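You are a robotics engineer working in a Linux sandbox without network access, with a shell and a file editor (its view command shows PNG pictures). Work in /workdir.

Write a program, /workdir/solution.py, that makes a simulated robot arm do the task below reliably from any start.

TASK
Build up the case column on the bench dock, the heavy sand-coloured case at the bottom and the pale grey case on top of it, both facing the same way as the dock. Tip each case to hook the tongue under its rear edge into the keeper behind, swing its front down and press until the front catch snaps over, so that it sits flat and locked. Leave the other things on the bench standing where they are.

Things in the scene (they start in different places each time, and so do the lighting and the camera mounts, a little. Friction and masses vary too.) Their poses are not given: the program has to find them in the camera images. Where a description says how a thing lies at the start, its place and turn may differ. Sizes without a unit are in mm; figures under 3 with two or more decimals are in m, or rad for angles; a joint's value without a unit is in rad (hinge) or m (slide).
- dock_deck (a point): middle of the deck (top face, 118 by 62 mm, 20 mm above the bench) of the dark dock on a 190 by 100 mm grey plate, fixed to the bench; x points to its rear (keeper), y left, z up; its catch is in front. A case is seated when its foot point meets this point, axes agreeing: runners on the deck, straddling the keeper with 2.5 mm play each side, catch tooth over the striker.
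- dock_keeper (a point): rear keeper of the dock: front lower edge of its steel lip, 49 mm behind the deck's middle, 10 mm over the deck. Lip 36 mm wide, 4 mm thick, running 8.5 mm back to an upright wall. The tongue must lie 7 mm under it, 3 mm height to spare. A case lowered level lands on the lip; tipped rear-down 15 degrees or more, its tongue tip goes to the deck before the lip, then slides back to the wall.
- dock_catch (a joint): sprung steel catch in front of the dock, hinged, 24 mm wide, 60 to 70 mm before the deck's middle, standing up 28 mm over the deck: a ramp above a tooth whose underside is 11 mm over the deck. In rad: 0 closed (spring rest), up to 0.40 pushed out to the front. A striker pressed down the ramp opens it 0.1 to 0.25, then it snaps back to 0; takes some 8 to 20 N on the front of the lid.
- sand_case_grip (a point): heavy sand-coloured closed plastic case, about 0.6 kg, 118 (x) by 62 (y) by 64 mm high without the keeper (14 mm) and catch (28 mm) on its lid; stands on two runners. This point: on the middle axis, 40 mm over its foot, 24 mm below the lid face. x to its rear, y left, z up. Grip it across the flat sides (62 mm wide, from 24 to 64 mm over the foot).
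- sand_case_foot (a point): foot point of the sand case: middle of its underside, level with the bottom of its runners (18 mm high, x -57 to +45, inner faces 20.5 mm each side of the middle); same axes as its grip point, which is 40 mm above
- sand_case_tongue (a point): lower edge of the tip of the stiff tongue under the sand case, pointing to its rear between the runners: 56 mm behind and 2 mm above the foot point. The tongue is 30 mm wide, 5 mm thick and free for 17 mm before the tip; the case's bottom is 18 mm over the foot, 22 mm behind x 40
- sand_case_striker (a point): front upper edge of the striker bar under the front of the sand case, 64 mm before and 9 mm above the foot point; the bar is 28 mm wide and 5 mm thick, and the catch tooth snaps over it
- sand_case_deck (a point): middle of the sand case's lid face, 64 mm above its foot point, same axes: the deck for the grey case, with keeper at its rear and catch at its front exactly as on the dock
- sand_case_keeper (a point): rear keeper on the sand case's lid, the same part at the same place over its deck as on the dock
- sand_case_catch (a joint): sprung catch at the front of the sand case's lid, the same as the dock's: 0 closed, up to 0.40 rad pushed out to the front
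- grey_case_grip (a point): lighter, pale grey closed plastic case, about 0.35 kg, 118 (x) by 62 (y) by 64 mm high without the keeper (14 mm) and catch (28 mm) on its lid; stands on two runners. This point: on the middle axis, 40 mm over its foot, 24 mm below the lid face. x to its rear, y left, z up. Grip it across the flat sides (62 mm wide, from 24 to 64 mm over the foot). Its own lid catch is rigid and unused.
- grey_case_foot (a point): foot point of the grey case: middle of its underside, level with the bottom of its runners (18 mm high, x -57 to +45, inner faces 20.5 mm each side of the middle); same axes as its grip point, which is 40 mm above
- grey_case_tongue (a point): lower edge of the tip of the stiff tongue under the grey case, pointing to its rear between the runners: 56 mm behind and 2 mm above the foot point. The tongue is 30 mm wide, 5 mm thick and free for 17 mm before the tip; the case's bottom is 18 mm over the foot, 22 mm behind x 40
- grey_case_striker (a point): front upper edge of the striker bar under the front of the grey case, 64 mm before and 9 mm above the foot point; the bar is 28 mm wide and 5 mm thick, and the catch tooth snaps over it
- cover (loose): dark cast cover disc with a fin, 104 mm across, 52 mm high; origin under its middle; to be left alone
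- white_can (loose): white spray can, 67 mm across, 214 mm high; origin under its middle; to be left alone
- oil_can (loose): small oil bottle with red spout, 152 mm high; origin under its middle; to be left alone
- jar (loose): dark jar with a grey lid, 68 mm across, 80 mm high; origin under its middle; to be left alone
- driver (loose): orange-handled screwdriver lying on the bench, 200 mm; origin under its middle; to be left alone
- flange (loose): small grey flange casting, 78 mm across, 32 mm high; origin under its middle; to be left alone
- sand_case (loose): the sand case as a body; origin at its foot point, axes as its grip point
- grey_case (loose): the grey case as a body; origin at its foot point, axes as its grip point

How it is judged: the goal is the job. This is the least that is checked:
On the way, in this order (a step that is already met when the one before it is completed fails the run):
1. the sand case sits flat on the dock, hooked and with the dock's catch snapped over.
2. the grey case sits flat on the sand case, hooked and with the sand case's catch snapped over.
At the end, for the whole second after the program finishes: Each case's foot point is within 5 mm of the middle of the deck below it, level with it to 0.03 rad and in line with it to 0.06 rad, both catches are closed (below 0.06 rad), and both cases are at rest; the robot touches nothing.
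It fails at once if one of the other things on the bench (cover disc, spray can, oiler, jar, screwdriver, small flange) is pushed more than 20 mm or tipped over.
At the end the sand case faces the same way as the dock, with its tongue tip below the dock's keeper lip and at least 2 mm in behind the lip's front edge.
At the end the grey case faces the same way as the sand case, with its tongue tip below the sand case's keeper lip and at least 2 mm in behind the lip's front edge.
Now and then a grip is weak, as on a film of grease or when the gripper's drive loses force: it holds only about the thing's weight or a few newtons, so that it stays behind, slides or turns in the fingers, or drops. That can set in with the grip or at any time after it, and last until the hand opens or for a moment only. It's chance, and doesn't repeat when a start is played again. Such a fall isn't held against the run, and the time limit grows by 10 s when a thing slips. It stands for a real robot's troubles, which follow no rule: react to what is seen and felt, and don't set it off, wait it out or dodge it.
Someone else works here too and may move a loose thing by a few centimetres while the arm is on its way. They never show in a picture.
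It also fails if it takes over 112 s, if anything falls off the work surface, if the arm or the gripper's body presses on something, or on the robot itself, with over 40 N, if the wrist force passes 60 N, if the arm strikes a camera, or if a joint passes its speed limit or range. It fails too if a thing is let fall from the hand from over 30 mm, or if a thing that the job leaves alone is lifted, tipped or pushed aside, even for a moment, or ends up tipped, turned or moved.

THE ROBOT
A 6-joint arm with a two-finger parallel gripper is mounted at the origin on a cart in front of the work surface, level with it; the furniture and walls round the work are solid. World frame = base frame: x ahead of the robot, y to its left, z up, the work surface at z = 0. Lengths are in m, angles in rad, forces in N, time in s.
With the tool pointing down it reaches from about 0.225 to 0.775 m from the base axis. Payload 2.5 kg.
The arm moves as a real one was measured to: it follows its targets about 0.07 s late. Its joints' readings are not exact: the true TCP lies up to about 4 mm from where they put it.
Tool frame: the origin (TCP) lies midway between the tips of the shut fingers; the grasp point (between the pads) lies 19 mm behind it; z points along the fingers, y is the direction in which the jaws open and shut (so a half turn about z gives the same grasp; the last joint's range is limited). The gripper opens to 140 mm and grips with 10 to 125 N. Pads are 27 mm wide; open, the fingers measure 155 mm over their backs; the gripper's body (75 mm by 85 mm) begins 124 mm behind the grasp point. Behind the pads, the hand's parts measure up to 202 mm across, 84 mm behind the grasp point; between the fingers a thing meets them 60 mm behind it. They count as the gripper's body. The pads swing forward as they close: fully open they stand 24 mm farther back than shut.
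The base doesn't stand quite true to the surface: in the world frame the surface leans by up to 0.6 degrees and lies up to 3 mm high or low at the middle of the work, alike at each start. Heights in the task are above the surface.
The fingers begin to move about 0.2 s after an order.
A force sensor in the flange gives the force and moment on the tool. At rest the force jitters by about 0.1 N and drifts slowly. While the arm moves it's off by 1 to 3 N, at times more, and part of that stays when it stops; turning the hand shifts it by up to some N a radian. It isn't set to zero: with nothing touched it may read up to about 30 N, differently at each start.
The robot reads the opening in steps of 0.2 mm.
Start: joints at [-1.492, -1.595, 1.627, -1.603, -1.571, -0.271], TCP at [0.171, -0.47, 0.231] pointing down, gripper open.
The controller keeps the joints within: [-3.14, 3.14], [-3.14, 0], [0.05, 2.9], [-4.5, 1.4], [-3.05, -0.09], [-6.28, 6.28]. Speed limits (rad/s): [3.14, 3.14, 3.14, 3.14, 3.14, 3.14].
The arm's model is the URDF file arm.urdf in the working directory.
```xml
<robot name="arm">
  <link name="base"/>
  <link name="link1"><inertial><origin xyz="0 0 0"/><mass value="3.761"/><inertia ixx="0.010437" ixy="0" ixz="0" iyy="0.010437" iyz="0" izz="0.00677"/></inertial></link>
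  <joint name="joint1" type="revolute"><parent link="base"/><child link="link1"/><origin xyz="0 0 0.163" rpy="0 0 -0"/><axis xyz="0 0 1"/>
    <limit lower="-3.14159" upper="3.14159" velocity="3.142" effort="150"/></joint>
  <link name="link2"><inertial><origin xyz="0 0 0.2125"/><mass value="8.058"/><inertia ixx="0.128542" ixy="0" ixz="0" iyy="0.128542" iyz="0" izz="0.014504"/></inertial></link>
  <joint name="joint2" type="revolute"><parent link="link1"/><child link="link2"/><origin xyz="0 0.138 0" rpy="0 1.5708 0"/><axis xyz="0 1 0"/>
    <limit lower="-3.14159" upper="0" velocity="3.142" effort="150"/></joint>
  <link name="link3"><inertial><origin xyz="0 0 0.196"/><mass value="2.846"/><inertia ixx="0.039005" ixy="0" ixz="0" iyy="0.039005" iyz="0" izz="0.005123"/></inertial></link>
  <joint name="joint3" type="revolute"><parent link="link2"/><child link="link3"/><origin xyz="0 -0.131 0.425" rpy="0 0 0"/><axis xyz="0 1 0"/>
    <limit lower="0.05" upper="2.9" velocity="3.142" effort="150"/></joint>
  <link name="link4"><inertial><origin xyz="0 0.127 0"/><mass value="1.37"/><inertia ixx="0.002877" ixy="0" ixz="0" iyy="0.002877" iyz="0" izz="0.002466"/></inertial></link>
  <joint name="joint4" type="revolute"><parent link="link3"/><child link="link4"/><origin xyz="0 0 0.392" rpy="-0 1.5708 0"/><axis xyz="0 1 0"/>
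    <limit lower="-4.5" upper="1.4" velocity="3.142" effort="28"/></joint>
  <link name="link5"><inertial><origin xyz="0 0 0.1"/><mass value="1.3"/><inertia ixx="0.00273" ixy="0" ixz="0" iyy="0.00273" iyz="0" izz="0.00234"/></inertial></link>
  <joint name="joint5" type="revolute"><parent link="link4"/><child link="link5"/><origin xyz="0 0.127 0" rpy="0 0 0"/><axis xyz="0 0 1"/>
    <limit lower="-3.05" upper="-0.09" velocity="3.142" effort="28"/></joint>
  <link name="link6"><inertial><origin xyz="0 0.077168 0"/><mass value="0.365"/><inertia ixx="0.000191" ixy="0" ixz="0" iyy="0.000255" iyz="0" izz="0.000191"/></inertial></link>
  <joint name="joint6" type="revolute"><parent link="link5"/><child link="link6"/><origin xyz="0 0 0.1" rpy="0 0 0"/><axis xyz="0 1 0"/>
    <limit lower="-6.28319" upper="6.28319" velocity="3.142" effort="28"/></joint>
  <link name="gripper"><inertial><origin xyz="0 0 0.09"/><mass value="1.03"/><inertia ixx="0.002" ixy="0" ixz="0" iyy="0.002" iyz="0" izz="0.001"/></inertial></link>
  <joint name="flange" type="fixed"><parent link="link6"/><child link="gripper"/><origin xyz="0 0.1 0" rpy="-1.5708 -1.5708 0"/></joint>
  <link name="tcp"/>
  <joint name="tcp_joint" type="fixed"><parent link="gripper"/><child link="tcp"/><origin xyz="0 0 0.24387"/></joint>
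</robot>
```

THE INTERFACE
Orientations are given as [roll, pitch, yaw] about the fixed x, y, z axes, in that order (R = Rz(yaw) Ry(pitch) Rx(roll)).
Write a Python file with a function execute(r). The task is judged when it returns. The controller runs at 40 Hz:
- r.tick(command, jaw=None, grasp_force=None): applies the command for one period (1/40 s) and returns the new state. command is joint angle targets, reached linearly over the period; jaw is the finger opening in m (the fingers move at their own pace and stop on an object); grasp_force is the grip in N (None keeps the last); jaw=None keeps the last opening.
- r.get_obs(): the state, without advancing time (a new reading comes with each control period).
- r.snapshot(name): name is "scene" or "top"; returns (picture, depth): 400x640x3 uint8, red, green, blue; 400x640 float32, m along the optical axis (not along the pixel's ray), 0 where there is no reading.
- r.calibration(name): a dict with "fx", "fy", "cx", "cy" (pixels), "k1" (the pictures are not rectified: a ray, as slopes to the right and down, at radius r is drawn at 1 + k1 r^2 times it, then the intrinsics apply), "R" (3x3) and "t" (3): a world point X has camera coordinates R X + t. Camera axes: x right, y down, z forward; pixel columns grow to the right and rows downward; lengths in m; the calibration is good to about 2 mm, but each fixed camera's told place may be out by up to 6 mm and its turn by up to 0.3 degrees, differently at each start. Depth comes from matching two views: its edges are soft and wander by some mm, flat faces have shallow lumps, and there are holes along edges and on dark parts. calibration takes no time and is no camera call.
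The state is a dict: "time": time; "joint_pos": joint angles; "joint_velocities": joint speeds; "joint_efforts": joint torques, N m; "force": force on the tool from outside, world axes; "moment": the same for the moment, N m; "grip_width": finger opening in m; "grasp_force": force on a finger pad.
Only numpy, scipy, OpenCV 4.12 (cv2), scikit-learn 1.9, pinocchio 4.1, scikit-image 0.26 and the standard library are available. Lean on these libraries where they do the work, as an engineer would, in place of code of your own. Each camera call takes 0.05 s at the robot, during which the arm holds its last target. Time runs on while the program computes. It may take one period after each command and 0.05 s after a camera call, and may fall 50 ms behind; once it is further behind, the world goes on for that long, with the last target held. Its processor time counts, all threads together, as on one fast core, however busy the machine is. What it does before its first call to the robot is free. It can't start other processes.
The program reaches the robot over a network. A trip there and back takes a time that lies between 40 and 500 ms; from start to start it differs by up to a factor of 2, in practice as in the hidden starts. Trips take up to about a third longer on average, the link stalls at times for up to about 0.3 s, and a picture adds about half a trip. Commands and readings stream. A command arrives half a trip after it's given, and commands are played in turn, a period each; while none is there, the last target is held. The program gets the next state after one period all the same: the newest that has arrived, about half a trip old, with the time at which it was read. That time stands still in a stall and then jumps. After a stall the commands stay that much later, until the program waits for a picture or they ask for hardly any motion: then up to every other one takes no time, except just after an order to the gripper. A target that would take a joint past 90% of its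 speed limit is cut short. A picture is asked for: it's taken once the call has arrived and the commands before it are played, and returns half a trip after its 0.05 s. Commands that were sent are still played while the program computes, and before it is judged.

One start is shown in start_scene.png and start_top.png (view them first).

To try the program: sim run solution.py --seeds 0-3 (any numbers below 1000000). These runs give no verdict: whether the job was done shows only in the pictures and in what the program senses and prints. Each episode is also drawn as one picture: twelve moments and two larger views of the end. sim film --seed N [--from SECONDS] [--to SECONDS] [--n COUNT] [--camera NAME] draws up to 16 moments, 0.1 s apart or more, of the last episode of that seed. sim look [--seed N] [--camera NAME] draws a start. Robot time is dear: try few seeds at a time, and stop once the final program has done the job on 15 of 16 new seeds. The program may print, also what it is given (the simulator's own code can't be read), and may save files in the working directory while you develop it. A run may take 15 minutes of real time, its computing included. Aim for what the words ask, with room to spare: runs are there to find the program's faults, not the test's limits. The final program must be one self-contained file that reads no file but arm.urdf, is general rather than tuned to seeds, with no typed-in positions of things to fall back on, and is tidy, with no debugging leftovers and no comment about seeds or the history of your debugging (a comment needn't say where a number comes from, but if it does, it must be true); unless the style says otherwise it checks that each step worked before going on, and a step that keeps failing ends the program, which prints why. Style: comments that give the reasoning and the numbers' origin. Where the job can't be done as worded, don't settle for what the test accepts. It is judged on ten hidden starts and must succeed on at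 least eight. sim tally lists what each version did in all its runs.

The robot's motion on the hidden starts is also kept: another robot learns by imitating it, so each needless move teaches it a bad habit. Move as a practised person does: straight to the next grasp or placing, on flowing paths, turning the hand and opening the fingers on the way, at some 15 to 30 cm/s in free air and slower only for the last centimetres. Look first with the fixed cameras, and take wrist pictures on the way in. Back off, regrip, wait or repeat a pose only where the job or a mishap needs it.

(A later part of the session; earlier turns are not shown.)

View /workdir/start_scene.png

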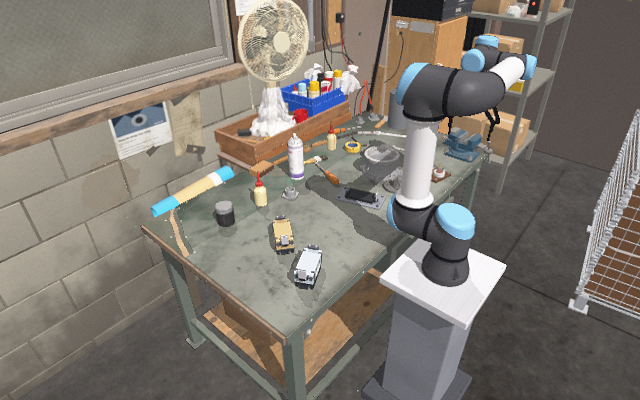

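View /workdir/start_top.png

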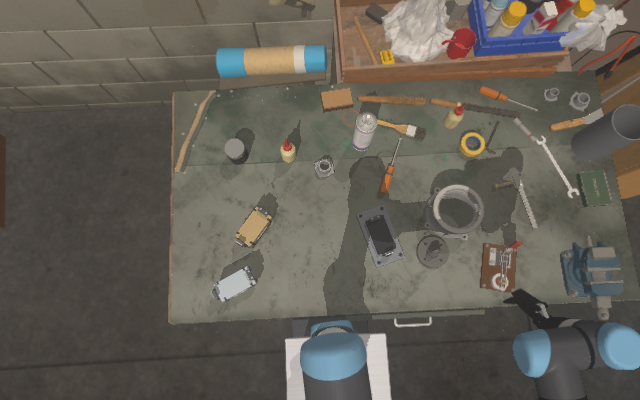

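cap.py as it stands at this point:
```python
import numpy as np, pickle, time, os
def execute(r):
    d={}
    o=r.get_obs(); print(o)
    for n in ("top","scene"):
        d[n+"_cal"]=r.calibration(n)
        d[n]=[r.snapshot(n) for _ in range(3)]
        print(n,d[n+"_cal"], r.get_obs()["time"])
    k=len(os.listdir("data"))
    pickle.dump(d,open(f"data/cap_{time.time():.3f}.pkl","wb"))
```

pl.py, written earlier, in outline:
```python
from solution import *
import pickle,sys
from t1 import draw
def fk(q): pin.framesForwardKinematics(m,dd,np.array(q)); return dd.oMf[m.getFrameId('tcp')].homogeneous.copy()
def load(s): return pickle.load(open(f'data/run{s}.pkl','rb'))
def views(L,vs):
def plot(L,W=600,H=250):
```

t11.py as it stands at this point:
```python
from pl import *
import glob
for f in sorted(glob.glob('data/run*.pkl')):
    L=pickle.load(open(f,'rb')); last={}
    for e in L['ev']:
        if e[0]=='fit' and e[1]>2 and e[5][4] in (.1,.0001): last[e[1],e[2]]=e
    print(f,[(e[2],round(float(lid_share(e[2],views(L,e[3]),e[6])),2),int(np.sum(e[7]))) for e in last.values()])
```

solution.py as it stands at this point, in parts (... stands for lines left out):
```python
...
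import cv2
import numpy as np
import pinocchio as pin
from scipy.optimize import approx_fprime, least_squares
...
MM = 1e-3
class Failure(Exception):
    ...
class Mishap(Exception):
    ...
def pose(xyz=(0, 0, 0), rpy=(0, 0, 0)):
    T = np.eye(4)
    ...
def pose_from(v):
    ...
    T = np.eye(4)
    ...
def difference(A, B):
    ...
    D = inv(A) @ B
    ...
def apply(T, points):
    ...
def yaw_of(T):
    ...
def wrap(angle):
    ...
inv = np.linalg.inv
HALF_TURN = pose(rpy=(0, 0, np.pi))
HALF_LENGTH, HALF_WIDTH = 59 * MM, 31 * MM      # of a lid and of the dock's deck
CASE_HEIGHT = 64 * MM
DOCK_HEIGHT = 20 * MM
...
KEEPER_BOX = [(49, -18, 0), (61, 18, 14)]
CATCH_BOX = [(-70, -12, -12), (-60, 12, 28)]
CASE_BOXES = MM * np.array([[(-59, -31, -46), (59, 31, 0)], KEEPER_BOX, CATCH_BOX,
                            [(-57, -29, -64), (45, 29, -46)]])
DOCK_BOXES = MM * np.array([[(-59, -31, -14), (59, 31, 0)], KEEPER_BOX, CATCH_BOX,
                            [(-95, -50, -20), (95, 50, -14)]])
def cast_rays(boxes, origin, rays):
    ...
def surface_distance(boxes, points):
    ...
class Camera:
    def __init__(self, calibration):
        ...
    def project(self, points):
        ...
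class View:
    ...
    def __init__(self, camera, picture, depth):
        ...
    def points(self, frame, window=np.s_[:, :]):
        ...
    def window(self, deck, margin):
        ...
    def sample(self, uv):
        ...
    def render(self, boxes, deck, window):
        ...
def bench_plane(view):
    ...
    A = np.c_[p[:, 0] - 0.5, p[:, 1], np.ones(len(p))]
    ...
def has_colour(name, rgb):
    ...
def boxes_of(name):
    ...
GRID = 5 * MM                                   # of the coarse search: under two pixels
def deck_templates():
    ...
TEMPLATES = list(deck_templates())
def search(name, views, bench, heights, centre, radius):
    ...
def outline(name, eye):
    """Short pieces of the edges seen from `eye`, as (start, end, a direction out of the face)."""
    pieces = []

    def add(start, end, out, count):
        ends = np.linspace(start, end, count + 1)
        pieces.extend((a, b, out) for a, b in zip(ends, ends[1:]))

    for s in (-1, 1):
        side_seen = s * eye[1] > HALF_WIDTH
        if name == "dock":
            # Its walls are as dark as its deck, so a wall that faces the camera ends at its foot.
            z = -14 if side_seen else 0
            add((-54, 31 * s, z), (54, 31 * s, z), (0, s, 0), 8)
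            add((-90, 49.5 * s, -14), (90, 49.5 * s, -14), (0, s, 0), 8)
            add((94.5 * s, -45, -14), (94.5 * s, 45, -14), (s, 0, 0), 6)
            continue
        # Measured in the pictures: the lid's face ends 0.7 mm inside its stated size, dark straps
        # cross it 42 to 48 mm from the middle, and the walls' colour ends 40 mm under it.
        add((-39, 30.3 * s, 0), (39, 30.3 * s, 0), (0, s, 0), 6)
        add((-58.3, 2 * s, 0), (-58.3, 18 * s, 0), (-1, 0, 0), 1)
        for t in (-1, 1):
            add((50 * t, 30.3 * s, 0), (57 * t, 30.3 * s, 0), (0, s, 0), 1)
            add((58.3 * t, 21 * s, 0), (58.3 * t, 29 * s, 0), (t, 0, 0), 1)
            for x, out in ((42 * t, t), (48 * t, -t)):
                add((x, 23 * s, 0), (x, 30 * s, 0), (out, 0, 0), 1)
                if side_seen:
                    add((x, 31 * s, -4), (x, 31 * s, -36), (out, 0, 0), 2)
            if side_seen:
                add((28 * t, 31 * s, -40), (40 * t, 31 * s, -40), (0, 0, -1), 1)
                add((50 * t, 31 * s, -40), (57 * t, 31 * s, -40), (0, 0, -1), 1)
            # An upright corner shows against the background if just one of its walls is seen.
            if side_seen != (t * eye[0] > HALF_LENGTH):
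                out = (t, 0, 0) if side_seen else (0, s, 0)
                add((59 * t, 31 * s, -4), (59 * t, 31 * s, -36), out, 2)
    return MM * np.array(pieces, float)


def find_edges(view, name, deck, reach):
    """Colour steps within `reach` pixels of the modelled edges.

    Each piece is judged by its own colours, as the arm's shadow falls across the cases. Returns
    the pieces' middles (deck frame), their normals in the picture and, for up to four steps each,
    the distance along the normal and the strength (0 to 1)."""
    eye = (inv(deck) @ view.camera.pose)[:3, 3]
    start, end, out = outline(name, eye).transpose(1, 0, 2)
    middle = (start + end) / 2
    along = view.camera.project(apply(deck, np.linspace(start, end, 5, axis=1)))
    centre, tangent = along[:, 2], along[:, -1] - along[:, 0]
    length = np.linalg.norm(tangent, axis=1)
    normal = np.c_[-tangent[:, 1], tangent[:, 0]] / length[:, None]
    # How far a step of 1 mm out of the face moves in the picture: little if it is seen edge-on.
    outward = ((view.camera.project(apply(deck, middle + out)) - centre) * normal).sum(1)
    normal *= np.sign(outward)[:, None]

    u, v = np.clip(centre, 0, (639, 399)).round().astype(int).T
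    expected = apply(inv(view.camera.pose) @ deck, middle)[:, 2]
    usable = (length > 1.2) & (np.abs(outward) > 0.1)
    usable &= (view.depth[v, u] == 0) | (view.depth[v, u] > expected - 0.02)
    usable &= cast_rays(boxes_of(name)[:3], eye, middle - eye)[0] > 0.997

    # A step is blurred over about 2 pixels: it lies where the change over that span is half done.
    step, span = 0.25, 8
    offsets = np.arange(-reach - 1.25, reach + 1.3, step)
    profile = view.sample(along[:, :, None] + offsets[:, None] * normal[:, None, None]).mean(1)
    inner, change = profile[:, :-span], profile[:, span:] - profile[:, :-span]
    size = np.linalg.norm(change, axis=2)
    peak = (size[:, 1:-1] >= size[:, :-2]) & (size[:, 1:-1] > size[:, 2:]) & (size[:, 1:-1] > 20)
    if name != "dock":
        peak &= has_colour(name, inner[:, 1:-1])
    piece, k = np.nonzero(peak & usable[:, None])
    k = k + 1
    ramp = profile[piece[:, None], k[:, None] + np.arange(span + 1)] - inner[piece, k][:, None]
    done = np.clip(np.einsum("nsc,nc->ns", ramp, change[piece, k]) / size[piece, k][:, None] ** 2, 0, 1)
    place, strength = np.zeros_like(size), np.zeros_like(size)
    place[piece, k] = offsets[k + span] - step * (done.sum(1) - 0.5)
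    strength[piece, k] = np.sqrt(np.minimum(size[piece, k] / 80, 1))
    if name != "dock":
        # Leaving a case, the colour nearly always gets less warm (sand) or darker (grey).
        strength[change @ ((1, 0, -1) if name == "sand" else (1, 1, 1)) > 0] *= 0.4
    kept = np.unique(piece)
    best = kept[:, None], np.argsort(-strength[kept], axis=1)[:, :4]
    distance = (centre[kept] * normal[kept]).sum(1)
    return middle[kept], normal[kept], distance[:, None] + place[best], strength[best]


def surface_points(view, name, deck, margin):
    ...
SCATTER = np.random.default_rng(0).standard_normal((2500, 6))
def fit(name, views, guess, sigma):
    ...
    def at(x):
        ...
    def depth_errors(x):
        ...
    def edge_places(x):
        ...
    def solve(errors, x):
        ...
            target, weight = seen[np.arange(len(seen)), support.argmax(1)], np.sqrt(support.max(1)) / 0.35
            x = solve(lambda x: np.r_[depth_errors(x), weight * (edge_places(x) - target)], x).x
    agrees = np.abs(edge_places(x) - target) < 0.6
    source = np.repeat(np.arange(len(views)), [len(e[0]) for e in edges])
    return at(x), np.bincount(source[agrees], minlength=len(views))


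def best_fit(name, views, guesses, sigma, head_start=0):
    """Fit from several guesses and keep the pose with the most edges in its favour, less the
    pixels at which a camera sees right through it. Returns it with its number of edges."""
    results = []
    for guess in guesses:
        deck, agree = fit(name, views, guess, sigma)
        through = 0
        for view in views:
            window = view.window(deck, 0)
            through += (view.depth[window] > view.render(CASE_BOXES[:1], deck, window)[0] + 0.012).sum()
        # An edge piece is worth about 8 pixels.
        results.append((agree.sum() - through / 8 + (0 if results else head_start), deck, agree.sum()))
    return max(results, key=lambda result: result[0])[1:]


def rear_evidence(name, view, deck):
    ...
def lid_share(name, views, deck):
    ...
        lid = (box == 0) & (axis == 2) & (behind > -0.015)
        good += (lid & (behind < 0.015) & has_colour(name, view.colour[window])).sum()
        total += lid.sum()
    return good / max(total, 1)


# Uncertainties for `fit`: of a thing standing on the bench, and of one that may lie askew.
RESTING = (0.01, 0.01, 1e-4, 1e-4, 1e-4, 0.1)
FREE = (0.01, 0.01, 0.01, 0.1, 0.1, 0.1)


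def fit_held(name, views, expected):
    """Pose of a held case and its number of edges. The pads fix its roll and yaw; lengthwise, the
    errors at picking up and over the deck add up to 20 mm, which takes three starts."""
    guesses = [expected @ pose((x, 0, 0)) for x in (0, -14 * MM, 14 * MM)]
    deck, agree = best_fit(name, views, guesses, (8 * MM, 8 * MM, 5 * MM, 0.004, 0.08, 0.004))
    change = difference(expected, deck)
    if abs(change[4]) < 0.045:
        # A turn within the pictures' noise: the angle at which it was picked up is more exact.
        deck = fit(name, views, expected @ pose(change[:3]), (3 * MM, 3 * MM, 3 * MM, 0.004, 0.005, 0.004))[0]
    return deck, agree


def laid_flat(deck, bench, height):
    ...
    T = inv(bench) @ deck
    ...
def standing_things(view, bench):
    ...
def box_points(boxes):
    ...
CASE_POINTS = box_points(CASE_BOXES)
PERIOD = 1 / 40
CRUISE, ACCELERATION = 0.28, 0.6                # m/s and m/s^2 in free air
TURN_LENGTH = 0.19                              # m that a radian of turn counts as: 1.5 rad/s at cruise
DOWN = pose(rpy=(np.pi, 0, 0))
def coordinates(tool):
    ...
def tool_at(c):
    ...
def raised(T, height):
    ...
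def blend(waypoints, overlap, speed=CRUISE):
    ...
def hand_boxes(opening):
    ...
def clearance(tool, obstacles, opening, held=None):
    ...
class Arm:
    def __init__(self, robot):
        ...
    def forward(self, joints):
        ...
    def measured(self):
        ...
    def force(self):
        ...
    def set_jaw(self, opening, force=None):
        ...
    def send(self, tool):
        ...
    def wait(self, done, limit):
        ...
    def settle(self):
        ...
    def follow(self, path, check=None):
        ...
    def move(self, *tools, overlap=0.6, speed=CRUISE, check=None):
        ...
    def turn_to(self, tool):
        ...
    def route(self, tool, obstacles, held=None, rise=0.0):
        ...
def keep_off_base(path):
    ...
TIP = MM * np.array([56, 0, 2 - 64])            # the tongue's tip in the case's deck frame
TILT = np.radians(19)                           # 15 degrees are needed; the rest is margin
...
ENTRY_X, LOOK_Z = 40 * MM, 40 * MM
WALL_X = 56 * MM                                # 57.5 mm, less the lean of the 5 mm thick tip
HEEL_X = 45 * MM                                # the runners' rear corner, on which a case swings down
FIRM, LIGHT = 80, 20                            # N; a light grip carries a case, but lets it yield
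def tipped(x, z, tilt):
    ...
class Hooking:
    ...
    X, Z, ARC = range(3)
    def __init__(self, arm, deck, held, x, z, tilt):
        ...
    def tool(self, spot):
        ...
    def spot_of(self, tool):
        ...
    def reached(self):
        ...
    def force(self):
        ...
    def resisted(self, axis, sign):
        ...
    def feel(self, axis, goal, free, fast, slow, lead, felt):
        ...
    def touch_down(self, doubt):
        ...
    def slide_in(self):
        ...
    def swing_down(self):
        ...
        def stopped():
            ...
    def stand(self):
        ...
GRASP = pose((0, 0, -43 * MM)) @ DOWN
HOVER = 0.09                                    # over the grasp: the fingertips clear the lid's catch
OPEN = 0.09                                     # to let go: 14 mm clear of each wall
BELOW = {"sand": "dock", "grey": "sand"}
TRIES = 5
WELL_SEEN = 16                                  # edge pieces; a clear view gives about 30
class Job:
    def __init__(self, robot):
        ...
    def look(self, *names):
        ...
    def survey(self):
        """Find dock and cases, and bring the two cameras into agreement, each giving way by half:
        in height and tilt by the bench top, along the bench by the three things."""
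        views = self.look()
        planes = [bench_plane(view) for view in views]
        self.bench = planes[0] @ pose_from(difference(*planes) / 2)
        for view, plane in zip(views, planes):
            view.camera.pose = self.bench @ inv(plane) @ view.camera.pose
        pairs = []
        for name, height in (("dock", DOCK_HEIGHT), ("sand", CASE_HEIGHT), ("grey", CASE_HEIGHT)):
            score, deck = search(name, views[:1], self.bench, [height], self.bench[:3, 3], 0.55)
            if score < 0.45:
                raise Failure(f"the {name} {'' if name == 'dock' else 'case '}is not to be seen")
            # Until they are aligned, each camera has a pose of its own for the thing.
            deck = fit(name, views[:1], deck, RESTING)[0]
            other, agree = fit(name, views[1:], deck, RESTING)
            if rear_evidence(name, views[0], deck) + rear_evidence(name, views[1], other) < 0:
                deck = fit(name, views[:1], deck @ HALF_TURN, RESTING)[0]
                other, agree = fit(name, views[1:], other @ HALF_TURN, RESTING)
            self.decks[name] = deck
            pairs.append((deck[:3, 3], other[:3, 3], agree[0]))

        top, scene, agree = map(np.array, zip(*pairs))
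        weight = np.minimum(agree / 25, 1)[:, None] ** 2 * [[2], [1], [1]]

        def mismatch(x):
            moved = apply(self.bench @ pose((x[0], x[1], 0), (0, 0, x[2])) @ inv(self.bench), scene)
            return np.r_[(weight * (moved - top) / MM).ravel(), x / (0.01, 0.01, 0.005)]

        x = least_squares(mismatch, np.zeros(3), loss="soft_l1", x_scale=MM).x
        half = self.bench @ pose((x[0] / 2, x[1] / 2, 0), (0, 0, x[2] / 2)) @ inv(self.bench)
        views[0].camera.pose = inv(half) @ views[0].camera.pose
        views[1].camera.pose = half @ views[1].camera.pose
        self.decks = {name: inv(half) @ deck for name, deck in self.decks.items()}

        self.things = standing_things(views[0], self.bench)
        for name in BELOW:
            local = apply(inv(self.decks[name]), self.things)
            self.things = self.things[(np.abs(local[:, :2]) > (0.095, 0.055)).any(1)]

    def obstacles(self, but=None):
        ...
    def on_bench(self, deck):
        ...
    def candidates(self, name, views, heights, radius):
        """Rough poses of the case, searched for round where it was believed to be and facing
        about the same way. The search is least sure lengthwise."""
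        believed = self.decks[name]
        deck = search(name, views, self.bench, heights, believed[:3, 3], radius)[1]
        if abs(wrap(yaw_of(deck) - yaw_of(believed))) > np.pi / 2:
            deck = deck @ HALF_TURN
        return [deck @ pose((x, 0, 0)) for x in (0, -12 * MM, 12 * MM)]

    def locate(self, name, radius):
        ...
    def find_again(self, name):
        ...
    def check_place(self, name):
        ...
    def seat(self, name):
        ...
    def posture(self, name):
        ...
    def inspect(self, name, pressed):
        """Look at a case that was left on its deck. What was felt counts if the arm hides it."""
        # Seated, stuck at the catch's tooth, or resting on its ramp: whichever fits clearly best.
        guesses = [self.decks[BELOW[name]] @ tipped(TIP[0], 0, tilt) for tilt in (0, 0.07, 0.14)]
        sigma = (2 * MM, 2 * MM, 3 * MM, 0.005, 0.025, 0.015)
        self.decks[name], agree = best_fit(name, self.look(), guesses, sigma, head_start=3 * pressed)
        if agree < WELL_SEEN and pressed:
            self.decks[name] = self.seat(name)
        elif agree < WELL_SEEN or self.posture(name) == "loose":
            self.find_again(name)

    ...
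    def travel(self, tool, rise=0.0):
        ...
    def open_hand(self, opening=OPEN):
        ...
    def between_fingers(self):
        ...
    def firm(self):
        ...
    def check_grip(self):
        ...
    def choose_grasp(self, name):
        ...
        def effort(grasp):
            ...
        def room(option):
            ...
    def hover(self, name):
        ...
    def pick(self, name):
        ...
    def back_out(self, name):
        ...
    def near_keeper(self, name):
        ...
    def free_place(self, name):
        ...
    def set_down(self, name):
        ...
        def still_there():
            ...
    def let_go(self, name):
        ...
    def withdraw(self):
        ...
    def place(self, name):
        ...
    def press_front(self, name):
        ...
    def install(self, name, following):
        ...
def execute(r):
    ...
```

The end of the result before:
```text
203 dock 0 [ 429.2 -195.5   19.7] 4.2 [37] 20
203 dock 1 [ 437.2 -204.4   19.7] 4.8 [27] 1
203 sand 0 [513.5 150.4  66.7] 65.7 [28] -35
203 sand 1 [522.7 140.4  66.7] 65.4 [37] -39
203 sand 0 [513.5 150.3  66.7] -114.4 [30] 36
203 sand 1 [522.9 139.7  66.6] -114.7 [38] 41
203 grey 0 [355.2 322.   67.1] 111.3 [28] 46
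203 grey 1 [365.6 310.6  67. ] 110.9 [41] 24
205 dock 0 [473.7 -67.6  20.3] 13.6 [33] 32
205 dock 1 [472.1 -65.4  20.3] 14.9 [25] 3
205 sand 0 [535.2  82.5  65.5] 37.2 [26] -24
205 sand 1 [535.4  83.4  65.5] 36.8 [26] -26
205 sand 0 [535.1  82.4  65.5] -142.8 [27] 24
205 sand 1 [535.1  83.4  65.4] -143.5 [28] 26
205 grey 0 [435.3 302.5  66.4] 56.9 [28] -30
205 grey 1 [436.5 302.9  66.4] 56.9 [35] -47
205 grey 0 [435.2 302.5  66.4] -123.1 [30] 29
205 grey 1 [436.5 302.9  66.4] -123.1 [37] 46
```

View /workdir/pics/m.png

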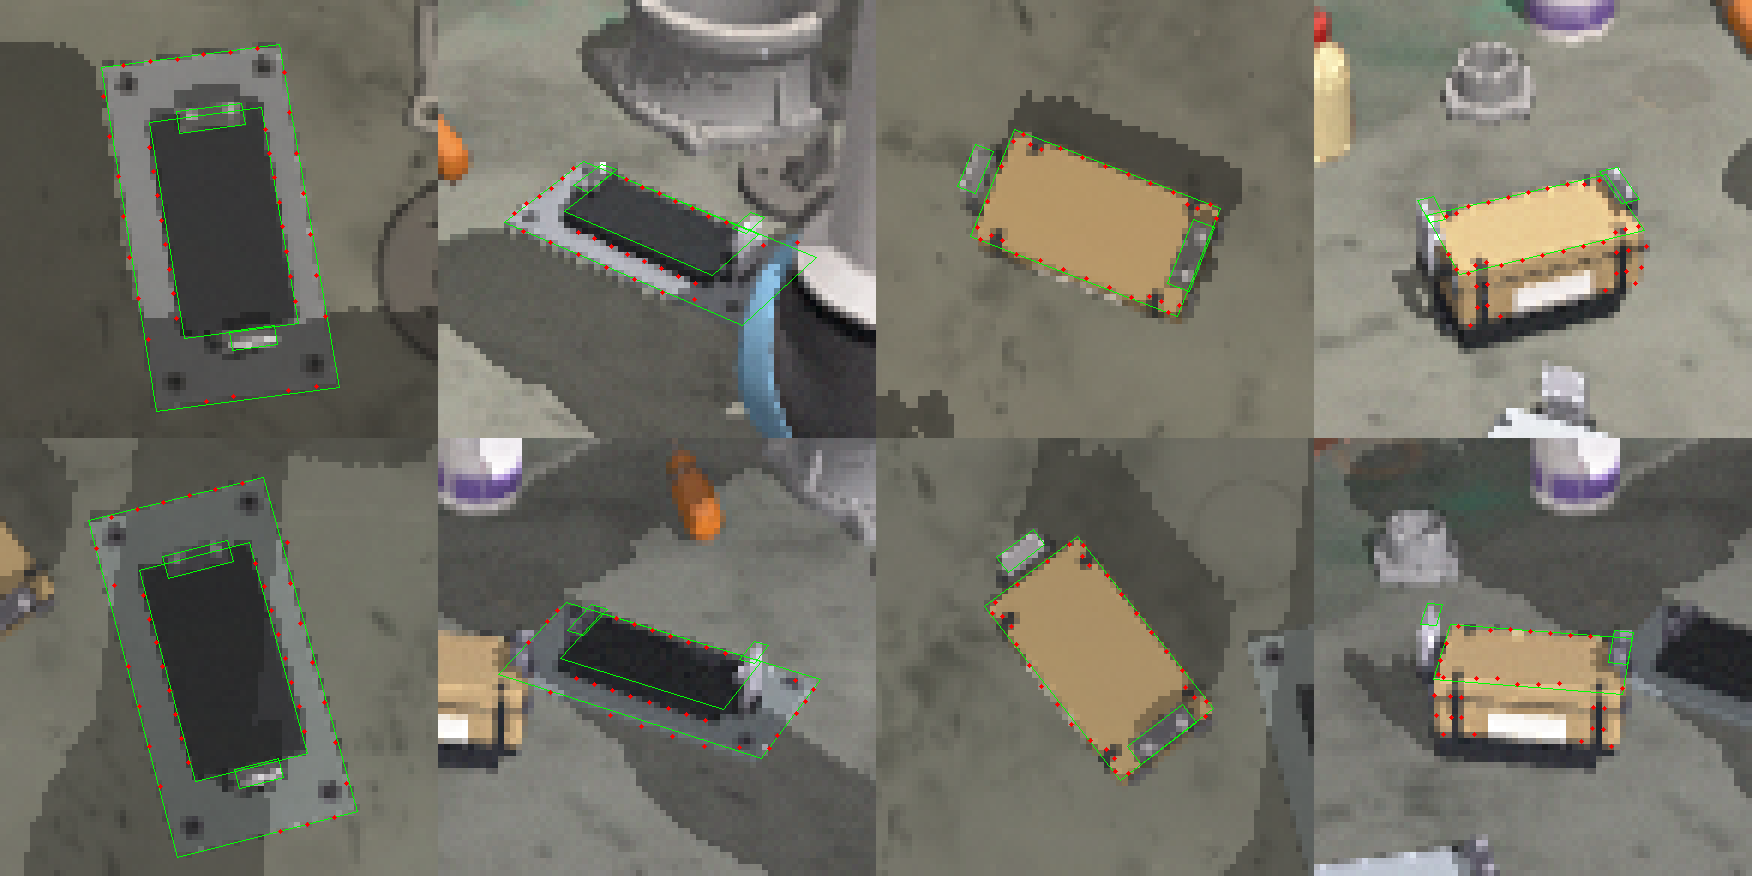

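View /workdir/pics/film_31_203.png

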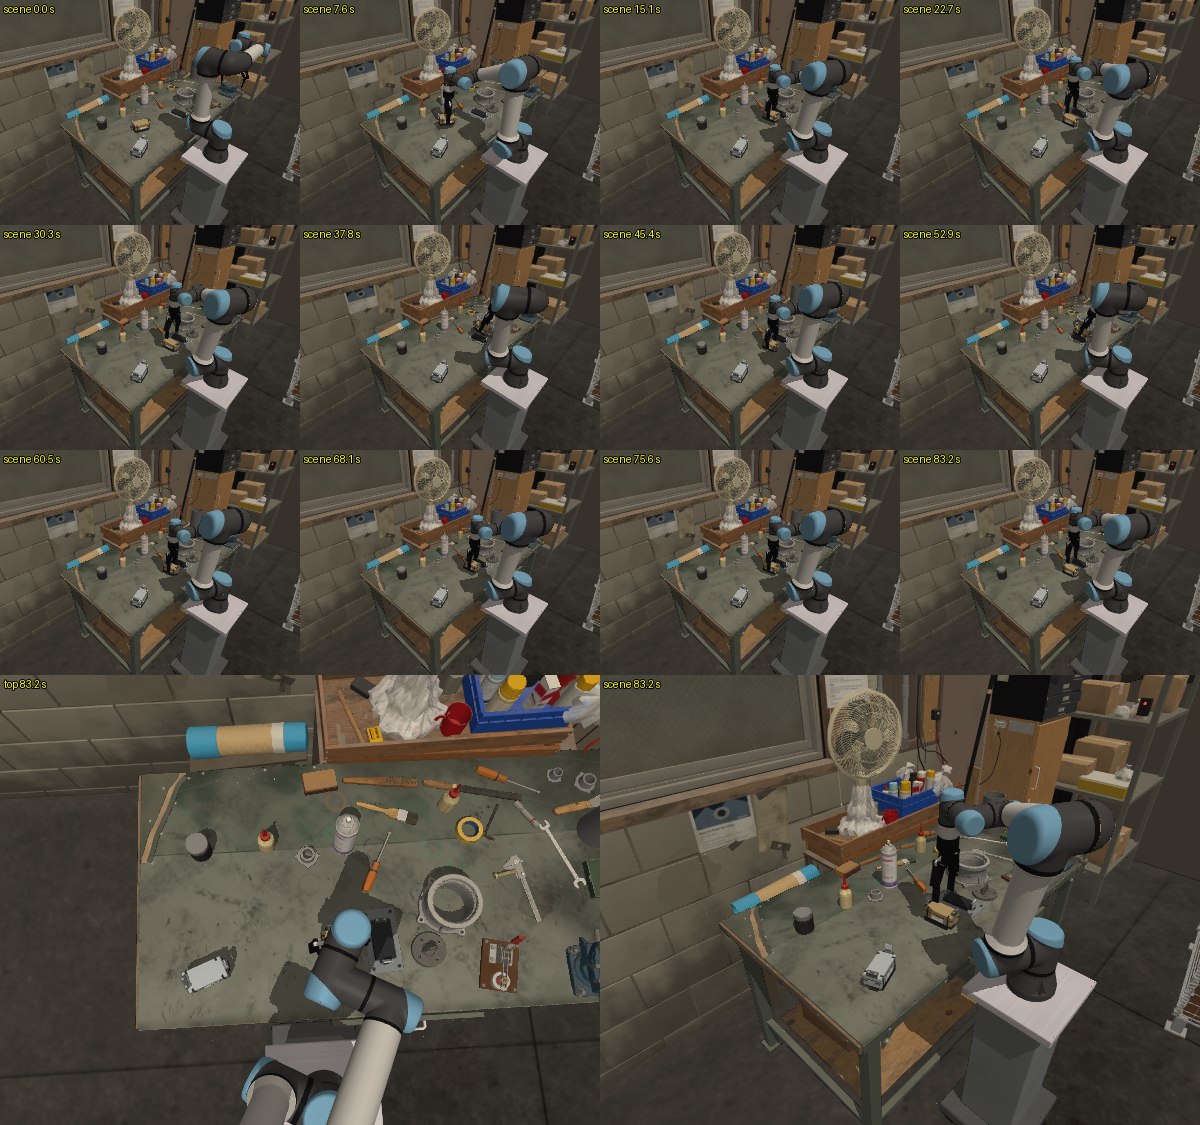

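```bash
cd /workdir; mkdir -p data/c; cat > cap.py <<'E'
import pickle, time
def execute(r):
    d={}
    for n in ("top","scene"):
        d[n+"_cal"]=r.calibration(n); d[n]=[r.snapshot(n) for _ in range(2)]
    pickle.dump(d,open(f"data/cap_{time.time():.3f}.pkl","wb"))
E
for s in 203 205 106 $(seq 300 324); do sim run cap.py --seeds $s >/dev/null; mv data/cap_*.pkl data/c/$s.pkl; done
cat > t13.py <<'E'
from pl import *
import glob, solution as S
class R:
    def __init__(s,cal,p): s.cal=cal; s.p=p
    def calibration(s,n): return s.cal[n]
    def snapshot(s,n): return s.p[n]
    def get_obs(s): return dict(joint_pos=[-1.492, -1.595, 1.627, -1.603, -1.571, -0.271],grip_width=.14,force=np.zeros(3))
def starts():
    for f in sorted(glob.glob('data/c/*.pkl')+glob.glob('data/s?.pkl')):
        d=pickle.load(open(f,'rb'))
        yield f[5:-4],[R({n:d[n+'_cal'] for n in('top','scene')},{n:d[n][k] for n in('top','scene')}) for k in range(2)]
if __name__=='__main__':
  sc=np.array([1e3,1e3,57.3]); acc=[]
  for f,rs in starts():
    J=[]; line=f.ljust(6)
    for r in rs:
        j=Job(r); j.survey(); V=j.look(); J.append(j); D=j.decks['dock']
        o,n=fit('dock',V[1:],D,RESTING)
        line+=f" yaw {np.degrees(yaw_of(D)):6.1f} ev "+str([[round(float(rear_evidence(n,v,T))) for v in V] for n,T in j.decks.items()])+f" {difference(D,o)[[0,1,5]]*sc}"
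    print(line,'rep',np.array([np.abs(difference(J[0].decks[n],J[1].decks[n])[[0,1,5]]*sc).max() for n in J[0].decks]))
    y,x=np.mgrid[55:-55:-.2,-100:100:.2]*MM
    if abs(yaw_of(D))<1: acc.append(V[0].sample(V[0].camera.project(apply(D,np.dstack([x,y,0*x-.014])))))
  im=np.mean(acc,0)[...,::-1].astype(np.uint8).copy(); im[::50,::50]=(0,0,255); im[1::50,::50]=(0,0,255); cv2.imwrite('pics/m.png',im)
E
OMP_NUM_THREADS=1 python t13.py
```

View /workdir/pics/m.png

```text
c/106  yaw  -11.9 ev [[21, 18], [31, 18], [31, 39]] [ 0.1 -0.3  0.1] yaw  -11.9 ev [[22, 14], [32, 25], [27, 60]] [ 0.  -0.3  0. ] rep [0.1 0.  0. ]
c/203  yaw    4.1 ev [[25, 12], [28, 45], [44, 28]] [0.1 0.  1.1] yaw    4.2 ev [[25, 15], [27, 38], [44, 33]] [0.2 0.3 0.9] rep [0.3 0.1 0.2]
c/205  yaw   13.4 ev [[32, 7], [26, 32], [32, 39]] [-0.2  0.5  1.9] yaw   13.3 ev [[31, 12], [33, 29], [24, 26]] [-0.3  0.5  1.8] rep [0.1 0.1 0.1]
c/300  yaw   -2.1 ev [[31, 13], [37, 28], [26, 23]] [0.1 0.4 0.6] yaw   -2.4 ev [[31, 11], [36, 24], [25, 29]] [0.1 0.6 1. ] rep [0.3 0.2 0.2]
c/301  yaw   -5.3 ev [[26, 20], [34, 71], [28, 34]] [-0.1  0.5  0.9] yaw   -5.2 ev [[30, 12], [28, 69], [29, 29]] [-0.   0.3  0.7] rep [0.2 0.1 0.1]
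c/302  yaw    2.2 ev [[25, 18], [29, 33], [28, 18]] [-0.1  0.  -0.1] yaw    2.2 ev [[30, 27], [25, 31], [29, 4]] [-0.1 -0.  -0. ] rep [0.1 0.2 0.1]
c/303  yaw   -8.0 ev [[23, 23], [27, 45], [30, 27]] [ 0.  -0.9  0.4] yaw   -7.7 ev [[20, 28], [25, 43], [35, 23]] [ 0.3 -0.8 -0.1] rep [0.9 0.3 0.2]
c/304  yaw    4.4 ev [[32, 11], [39, 62], [41, 41]] [-0.1 -0.   0.5] yaw    4.0 ev [[30, 0], [33, 67], [41, 37]] [5.9 0.3 1.5] rep [3.  0.5 1.9]
c/305  yaw    1.7 ev [[31, 29], [41, 34], [44, 57]] [0.  0.6 0.1] yaw    1.7 ev [[32, 20], [42, 40], [47, 64]] [0.1 0.5 0.2] rep [0.1 0.  0.1]
c/306  yaw   12.4 ev [[23, 25], [28, 29], [34, 64]] [ 0.1  0.2 -0.2] yaw   12.4 ev [[25, 25], [23, 31], [33, 69]] [ 0.1  0.2 -0.4] rep [0.1 0.1 0.1]
c/307  yaw   13.6 ev [[28, 0], [17, 17], [37, 51]] [-0.1  0.   0.6] yaw   13.6 ev [[26, 8], [17, 23], [35, 59]] [-0.1  0.   0.5] rep [0.1 0.  0. ]
c/308  yaw    0.7 ev [[28, 26], [30, 27], [46, 41]] [ 0.2  0.4 -0.6] yaw    0.6 ev [[37, 22], [30, 29], [48, 48]] [ 0.1  0.4 -0.3] rep [0.2 0.1 0.1]
c/309  yaw   -0.5 ev [[36, 19], [38, 45], [34, 46]] [-0.1  0.4 -0. ] yaw   -0.5 ev [[35, 15], [36, 52], [36, 47]] [-0.2  0.3  0.1] rep [0.1 0.2 0.2]
c/310  yaw    0.6 ev [[33, 11], [39, 55], [38, 38]] [0.2 0.4 0.9] yaw    0.5 ev [[32, 26], [41, 55], [39, 36]] [0.1 0.5 0.9] rep [0.1 0.3 0.3]
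c/311  yaw    6.8 ev [[33, 18], [41, 60], [18, 18]] [-0.   1.   0.6] yaw    6.8 ev [[33, 16], [44, 60], [15, 17]] [-0.1  0.5  0.2] rep [0.  0.1 0. ]
c/312  yaw  -16.5 ev [[34, 16], [34, 35], [45, 47]] [ 0.  -0.1  0.1] yaw  -16.5 ev [[31, 14], [29, 38], [44, 50]] [-0.1 -0.1 -0.1] rep [0.1 0.1 0.1]
c/313  yaw   -3.3 ev [[27, 17], [36, 36], [38, 41]] [-0.2  0.4  0.3] yaw   -3.3 ev [[29, 20], [35, 37], [42, 44]] [-0.1  0.3  0.3] rep [0.1 0.1 0.1]
c/314  yaw    2.4 ev [[28, 23], [31, 21], [38, 38]] [0.  0.7 0.6] yaw    2.4 ev [[24, 18], [29, 22], [36, 34]] [0.  0.7 0.5] rep [0.2 0.3 0.3]
c/315  yaw    3.4 ev [[28, 28], [38, 73], [40, 33]] [-0.   0.2 -0. ] yaw    3.3 ev [[23, 17], [35, 69], [32, 26]] [-0.   0.2  0.2] rep [0.2 0.  0. ]
c/316  yaw  -10.0 ev [[26, -15], [40, 48], [30, 40]] [-0.1  0.2  1.6] yaw  -10.0 ev [[24, -10], [41, 39], [26, 38]] [-0.3  0.6  2.1] rep [0.1 0.1 0.1]
c/317  yaw  -12.7 ev [[35, 3], [37, 57], [41, 36]] [ 0.1  0.  -0.1] yaw  -12.7 ev [[32, 10], [38, 59], [34, 46]] [ 0.   0.1 -0.2] rep [0.1 0.2 0.1]
c/318  yaw   -4.1 ev [[23, -6], [39, 53], [38, 14]] [8.4 0.  0.5] yaw   -4.2 ev [[26, -12], [37, 60], [39, 18]] [ 8.4 -0.1  1.1] rep [0.3 0.4 0.5]
c/319  yaw   -7.6 ev [[29, 22], [35, 24], [40, 49]] [0.2 0.1 0.8] yaw   -7.6 ev [[32, 22], [30, 29], [39, 33]] [0.1 0.1 0.9] rep [0.1 0.1 0.1]
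c/320  yaw    4.9 ev [[27, 28], [33, 57], [42, 22]] [-0.2  0.2 -0.1] yaw    4.9 ev [[28, 17], [31, 54], [43, 24]] [-0.1  0.2 -0.2] rep [0.2 0.2 0.1]
c/321  yaw    7.6 ev [[32, 25], [27, 36], [45, 55]] [-0.  -0.7  0.5] yaw    7.5 ev [[28, 7], [31, 38], [44, 58]] [ 0.  -0.8  0.6] rep [0.1 0.1 0.1]
c/322  yaw   11.6 ev [[33, 24], [40, 48], [37, 46]] [0.1 0.2 0.2] yaw   11.6 ev [[33, 18], [42, 47], [37, 40]] [0.1 0.2 0.2] rep [0.1 0.1 0.1]
c/323  yaw    8.2 ev [[33, 18], [31, 27], [30, 62]] [0.1 0.3 0.2] yaw    8.2 ev [[32, 14], [24, 31], [30, 66]] [0.1 0.3 0.4] rep [0.2 0.2 0.2]
c/324  yaw  -10.1 ev [[31, 15], [42, 40], [46, 52]] [ 0.1 -0.   0.2] yaw  -10.0 ev [[30, 15], [39, 32], [41, 53]] [0.1 0.  0.1] rep [0.1 0.2 0.1]
s0     yaw   -5.8 ev [[29, 22], [44, 35], [28, 45]] [ 0. -0.  0.] yaw   -5.7 ev [[31, 27], [45, 38], [28, 40]] [ 0.   0.  -0.1] rep [0.1 0.1 0.1]
s1     yaw   15.4 ev [[40, 28], [35, 24], [42, 32]] [0.3 0.6 0. ] yaw   15.4 ev [[41, 28], [37, 27], [47, 35]] [ 0.3  0.5 -0.2] rep [0.2 0.2 0.3]
s2     yaw   14.6 ev [[36, 15], [41, 40], [24, 34]] [ 0.2  1.4 -0.2] yaw   14.6 ev [[35, 20], [41, 35], [18, 31]] [ 0.2  1.  -0. ] rep [0.1 0.1 0.1]
s3     yaw    2.9 ev [[22, 21], [40, 18], [32, 43]] [ 0.1 -0.5  0.4] yaw    3.0 ev [[26, 22], [41, 16], [28, 45]] [ 0.1 -0.5  0.3] rep [0.2 0.2 0.2]
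```

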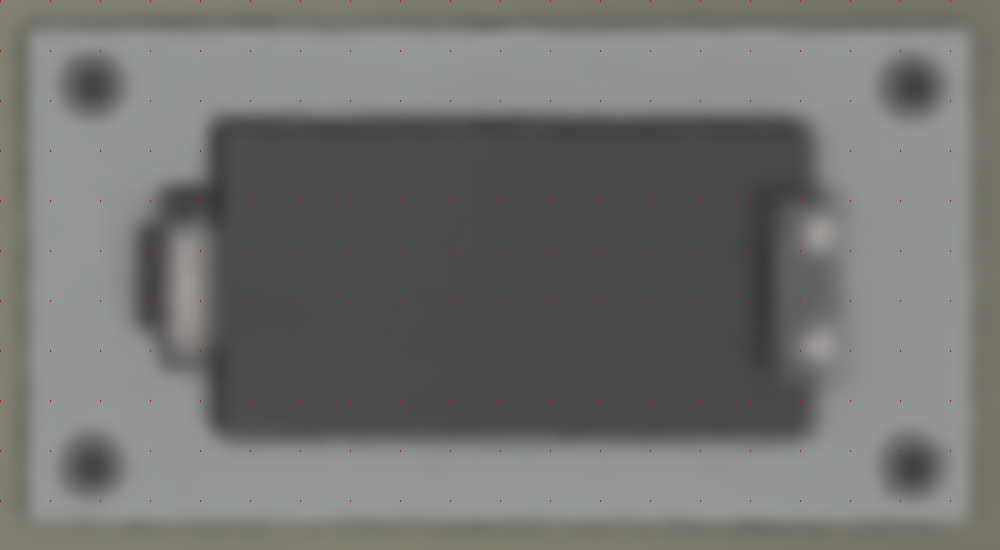

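```bash
cd /workdir; cp solution.py old.py; python - <<'E'
s=open('solution.py').read()
def rep(a,b,new):
    global s
    i=s.index(a); j=s.index(b,i); s=s[:i]+new+s[j:]
def sub(a,b):
    global s
    assert s.count(a)==1,a
    s=s.replace(a,b)
rep('''            z = -14 if side_seen else 0''','            continue\n','''            z = -14 if side_seen else 0
            add((-54, 31 * s, z), (54, 31 * s, z), (0, -s, 0), 8)
            add((-90, 49.5 * s, -14), (90, 49.5 * s, -14), (0, s, 0), 8)
            add((94.5 * s, -45, -14), (94.5 * s, 45, -14), (s, 0, 0), 4)
            for t in (-1, 1):
                z = -14 if t * eye[0] > HALF_LENGTH else 0
                add((59 * t, 21 * s, z), (59 * t, 29 * s, z), (-t, 0, 0), 1)
                # The bolts, measured in the pictures, show in shadow when the plate's rim does not.
                for u in (-1, 1):
                    add((82 * t + 5 * u, 38 * s - 3, -14), (82 * t + 5 * u, 38 * s + 3, -14), (-u, 0, 0), 1)
''')
sub("as (start, end, a direction out of the face).","as (start, end, direction from light to dark).")
sub("a step of 1 mm out of the face moves","a step of 1 mm across the edge moves")
rep('''    if name != "dock":
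        # Leaving a case''',"    kept = np.unique(piece)",'''    # A step the wrong way (lighter, or warmer on the sand case) is more likely a seam or a shadow.
    strength[change @ ((1, 0, -1) if name == "sand" else (1, 1, 1)) > 0] *= 0.4
''')
sub("view.render(CASE_BOXES[:1], deck, window)","view.render(boxes_of(name)[:1], deck, window)")
sub("def best_fit(",'''def lengthwise(deck, step):
    """The pose and one a step to either end: a fit is least sure, and errs most, along the deck."""
    return [deck @ pose((x, 0, 0)) for x in (0, -step, step)]


def best_fit(''')
sub('''    guesses = [expected @ pose((x, 0, 0)) for x in (0, -14 * MM, 14 * MM)]
    deck, agree = best_fit(name, views, guesses, (8''','''    deck, agree = best_fit(name, views, lengthwise(expected, 14 * MM), (8''')
sub('''        about the same way. The search is least sure lengthwise."""''','''        about the same way."""''')
sub("return [deck @ pose((x, 0, 0)) for x in (0, -12 * MM, 12 * MM)]","return lengthwise(deck, 12 * MM)")
rep("        pairs = []\n","        weight = np.min",'''        pairs = []
        for name, height in (("sand", CASE_HEIGHT), ("grey", CASE_HEIGHT), ("dock", DOCK_HEIGHT)):
            score, deck = search(name, views[:1], self.bench, [height], self.bench[:3, 3], 0.55)
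            if score < 0.45:
                raise Failure(f"the {name} {'' if name == 'dock' else 'case '}is not to be seen")
            # Until they are aligned, each camera has a pose of its own for the thing. The low dock
            # is hard to fit from the side, so there the cases' offset between the two guides it.
            deck = best_fit(name, views[:1], lengthwise(deck, 8 * MM), RESTING)[0]
            if name == "dock":
                offset = np.average([b - a for a, b, _ in pairs], axis=0, weights=[n + 1 for _, _, n in pairs])
                other, agree = best_fit(name, views[1:], [pose(offset) @ deck], 0.2 * RESTING)
            else:
                other, agree = best_fit(name, views[1:], lengthwise(deck, 12 * MM), RESTING)
            # The view from above tells front from rear far more surely than that from the side.
            if rear_evidence(name, views[0], deck) + 0.3 * rear_evidence(name, views[1], other) < 0:
                deck = fit(name, views[:1], deck @ HALF_TURN, RESTING)[0]
                other, agree = best_fit(name, views[1:], [other @ HALF_TURN], 0.2 * RESTING)
            self.decks[name] = deck
            pairs.append((deck[:3, 3], other[:3, 3], agree))

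        top, scene, agree = map(np.array, zip(*pairs))
''')
sub("** 2 * [[2], [1], [1]]","** 2")
sub("RESTING = (0.01, 0.01, 1e-4, 1e-4, 1e-4, 0.1)\nFREE = (0.01, 0.01, 0.01, 0.1, 0.1, 0.1)","RESTING = np.array([0.01, 0.01, 1e-4, 1e-4, 1e-4, 0.1])\nFREE = np.array([0.01, 0.01, 0.01, 0.1, 0.1, 0.1])")
rep("        # Seated, stuck at","        self.decks[name], agree = best_fit",'''        # It either sits flat or rests on the catch's ramp, which holds it at about 0.13 rad.
        guesses = [self.decks[BELOW[name]] @ tipped(TIP[0], 0, tilt) for tilt in (0, 0.13)]
        sigma = (1.5 * MM, 2 * MM, 1.5 * MM, 0.005, 0.006, 0.015)
''')
open('solution.py','w').write(s)
E
cat > t14.py <<'E'
from t13 import *
import importlib,time
M=importlib.import_module(sys.argv[1]); rng=np.random.default_rng(0); sc=np.array([1e3,1e3,57.3]); se=M.search; bad=0; tot=0; T=[]; al=[]
for f,rs in starts():
    M.search=se; t=time.process_time(); j0=M.Job(rs[0]); j0.survey(); T.append(time.process_time()-t)
    def ps(*a):
        s,d=se(*a); return s,d@pose((rng.uniform(-7,7)*MM,rng.uniform(-4,4)*MM,0),(0,0,rng.uniform(-.05,.05)+np.pi*rng.integers(2)))
    M.search=ps
    for k in range(4):
        j=M.Job(rs[k%2]); j.survey(); tot+=1
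        e=np.array([np.abs(difference(j0.decks[n],j.decks[n])[[0,1,5]]*sc).max() for n in ('dock','sand','grey')])
        rel=lambda j: (inv(j.cameras['top'].pose)@j.cameras['scene'].pose)
        a=np.linalg.norm(apply(rel(j),apply(inv(j.cameras['scene'].pose),j.decks['dock'][:3,3]))-apply(rel(j0),apply(inv(j.cameras['scene'].pose),j.decks['dock'][:3,3])))*1e3; al.append(a)
        if e.max()>1.5 or a>2.5 or abs(yaw_of(j.decks['dock']))>1: bad+=1; print(f,k,e,round(a,1))
print(sys.argv[1],'bad',bad,'of',tot,'time',np.mean(T),'align',np.percentile(al,[50,90,100]))
E
cat > t15.py <<'E'
from pl import *
import glob
for f in sorted(glob.glob('data/run*.pkl')):
    L=pickle.load(open(f,'rb')); seen=set(); line=f[8:-4].ljust(4)
    for e in L['ev']:
        if e[0]=='fit' and e[5][4]==.025 and (e[1],e[2]) not in seen:
            seen.add((e[1],e[2])); V=views(L,e[3]); D=e[4]@pose((0,0,-.064)); r=[]
            for t in (0,.13):
                a,n=fit(e[2],V,D@tipped(TIP[0],0,t),(.0015,.002,.0015,.005,.006,.015))
                th=sum((v.depth[v.window(a,0)]>v.render(CASE_BOXES[:1],a,v.window(a,0))[0]+.012).sum() for v in V)
                r.append(f"{n.sum()-th/8:.0f}({difference(e[4],a)[4]*57.3:.1f})")
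            line+=f" | {e[2]} "+' vs '.join(r)
    print(line)
E
export OMP_NUM_THREADS=1 OPENBLAS_NUM_THREADS=1; python t14.py old > o1 & python t14.py solution > o2 & python t15.py; wait; cat o1 o2
```

```text
0   
100  | sand 52(0.0) vs 21(7.2) | grey 50(-0.0) vs 19(7.1)
101  | sand 48(0.0) vs 23(7.1) | grey 50(0.1) vs 34(7.1)
102  | sand 47(0.0) vs 17(7.3) | grey 44(-0.1) vs 18(7.4)
103  | sand 42(-0.0) vs 18(7.2) | grey 47(-0.1) vs 18(7.2)
104  | sand 40(-0.1) vs 8(7.4) | grey 43(-0.1) vs 18(7.3)
105  | sand 44(0.0) vs 18(7.2) | grey 40(-0.0) vs 14(7.1)
106  | sand 37(0.1) vs 10(7.3) | grey 44(-0.1) vs 24(7.2)
11   | sand 11(0.1) vs 29(7.6) | sand 18(-0.1) vs 7(7.4) | grey 8(-0.0) vs 30(7.4) | grey 35(0.0) vs 15(7.4)
14  
17  
18  
2   
203  | sand 53(-0.1) vs 32(6.9) | grey 54(-0.1) vs 31(7.0) | grey 53(0.0) vs 28(7.1)
205  | sand 30(-0.1) vs 7(7.2) | grey 39(-0.1) vs 15(7.2) | grey 42(-0.1) vs 18(7.3)
206  | sand 38(0.0) vs 6(7.3) | grey 37(0.1) vs 17(7.2)
3   
c/106 0 [  0.2 179.8   0.2] 0.3
c/203 1 [179.3   2.    0.6] 11.3
c/203 2 [2.4 0.7 0.3] 4.8
c/304 3 [2.9 0.5 1.9] 5.9
c/308 3 [  0.3 179.7   0.4] 0.6
c/318 1 [  4.  179.3   1.4] 8.1
c/318 2 [  0.2 178.6   0.4] 0.4
c/319 0 [3.6 1.5 1.3] 7.2
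c/319 1 [3.7 1.3 1.1] 7.4
c/319 2 [3.6 1.4 1.3] 7.2
c/319 3 [3.7 1.4 1.2] 7.5
s0 1 [  0.2 180.    0.3] 0.5
s1 3 [1.3 0.4 0.4] 3.1
old bad 13 of 128 time 0.39883770871875057 align [ 0.2  0.7 11.3]
c/318 1 [0.2 3.1 0.2] 0.9
solution bad 1 of 128 time 0.6576493102500003 align [0.2 0.5 0.9]
```

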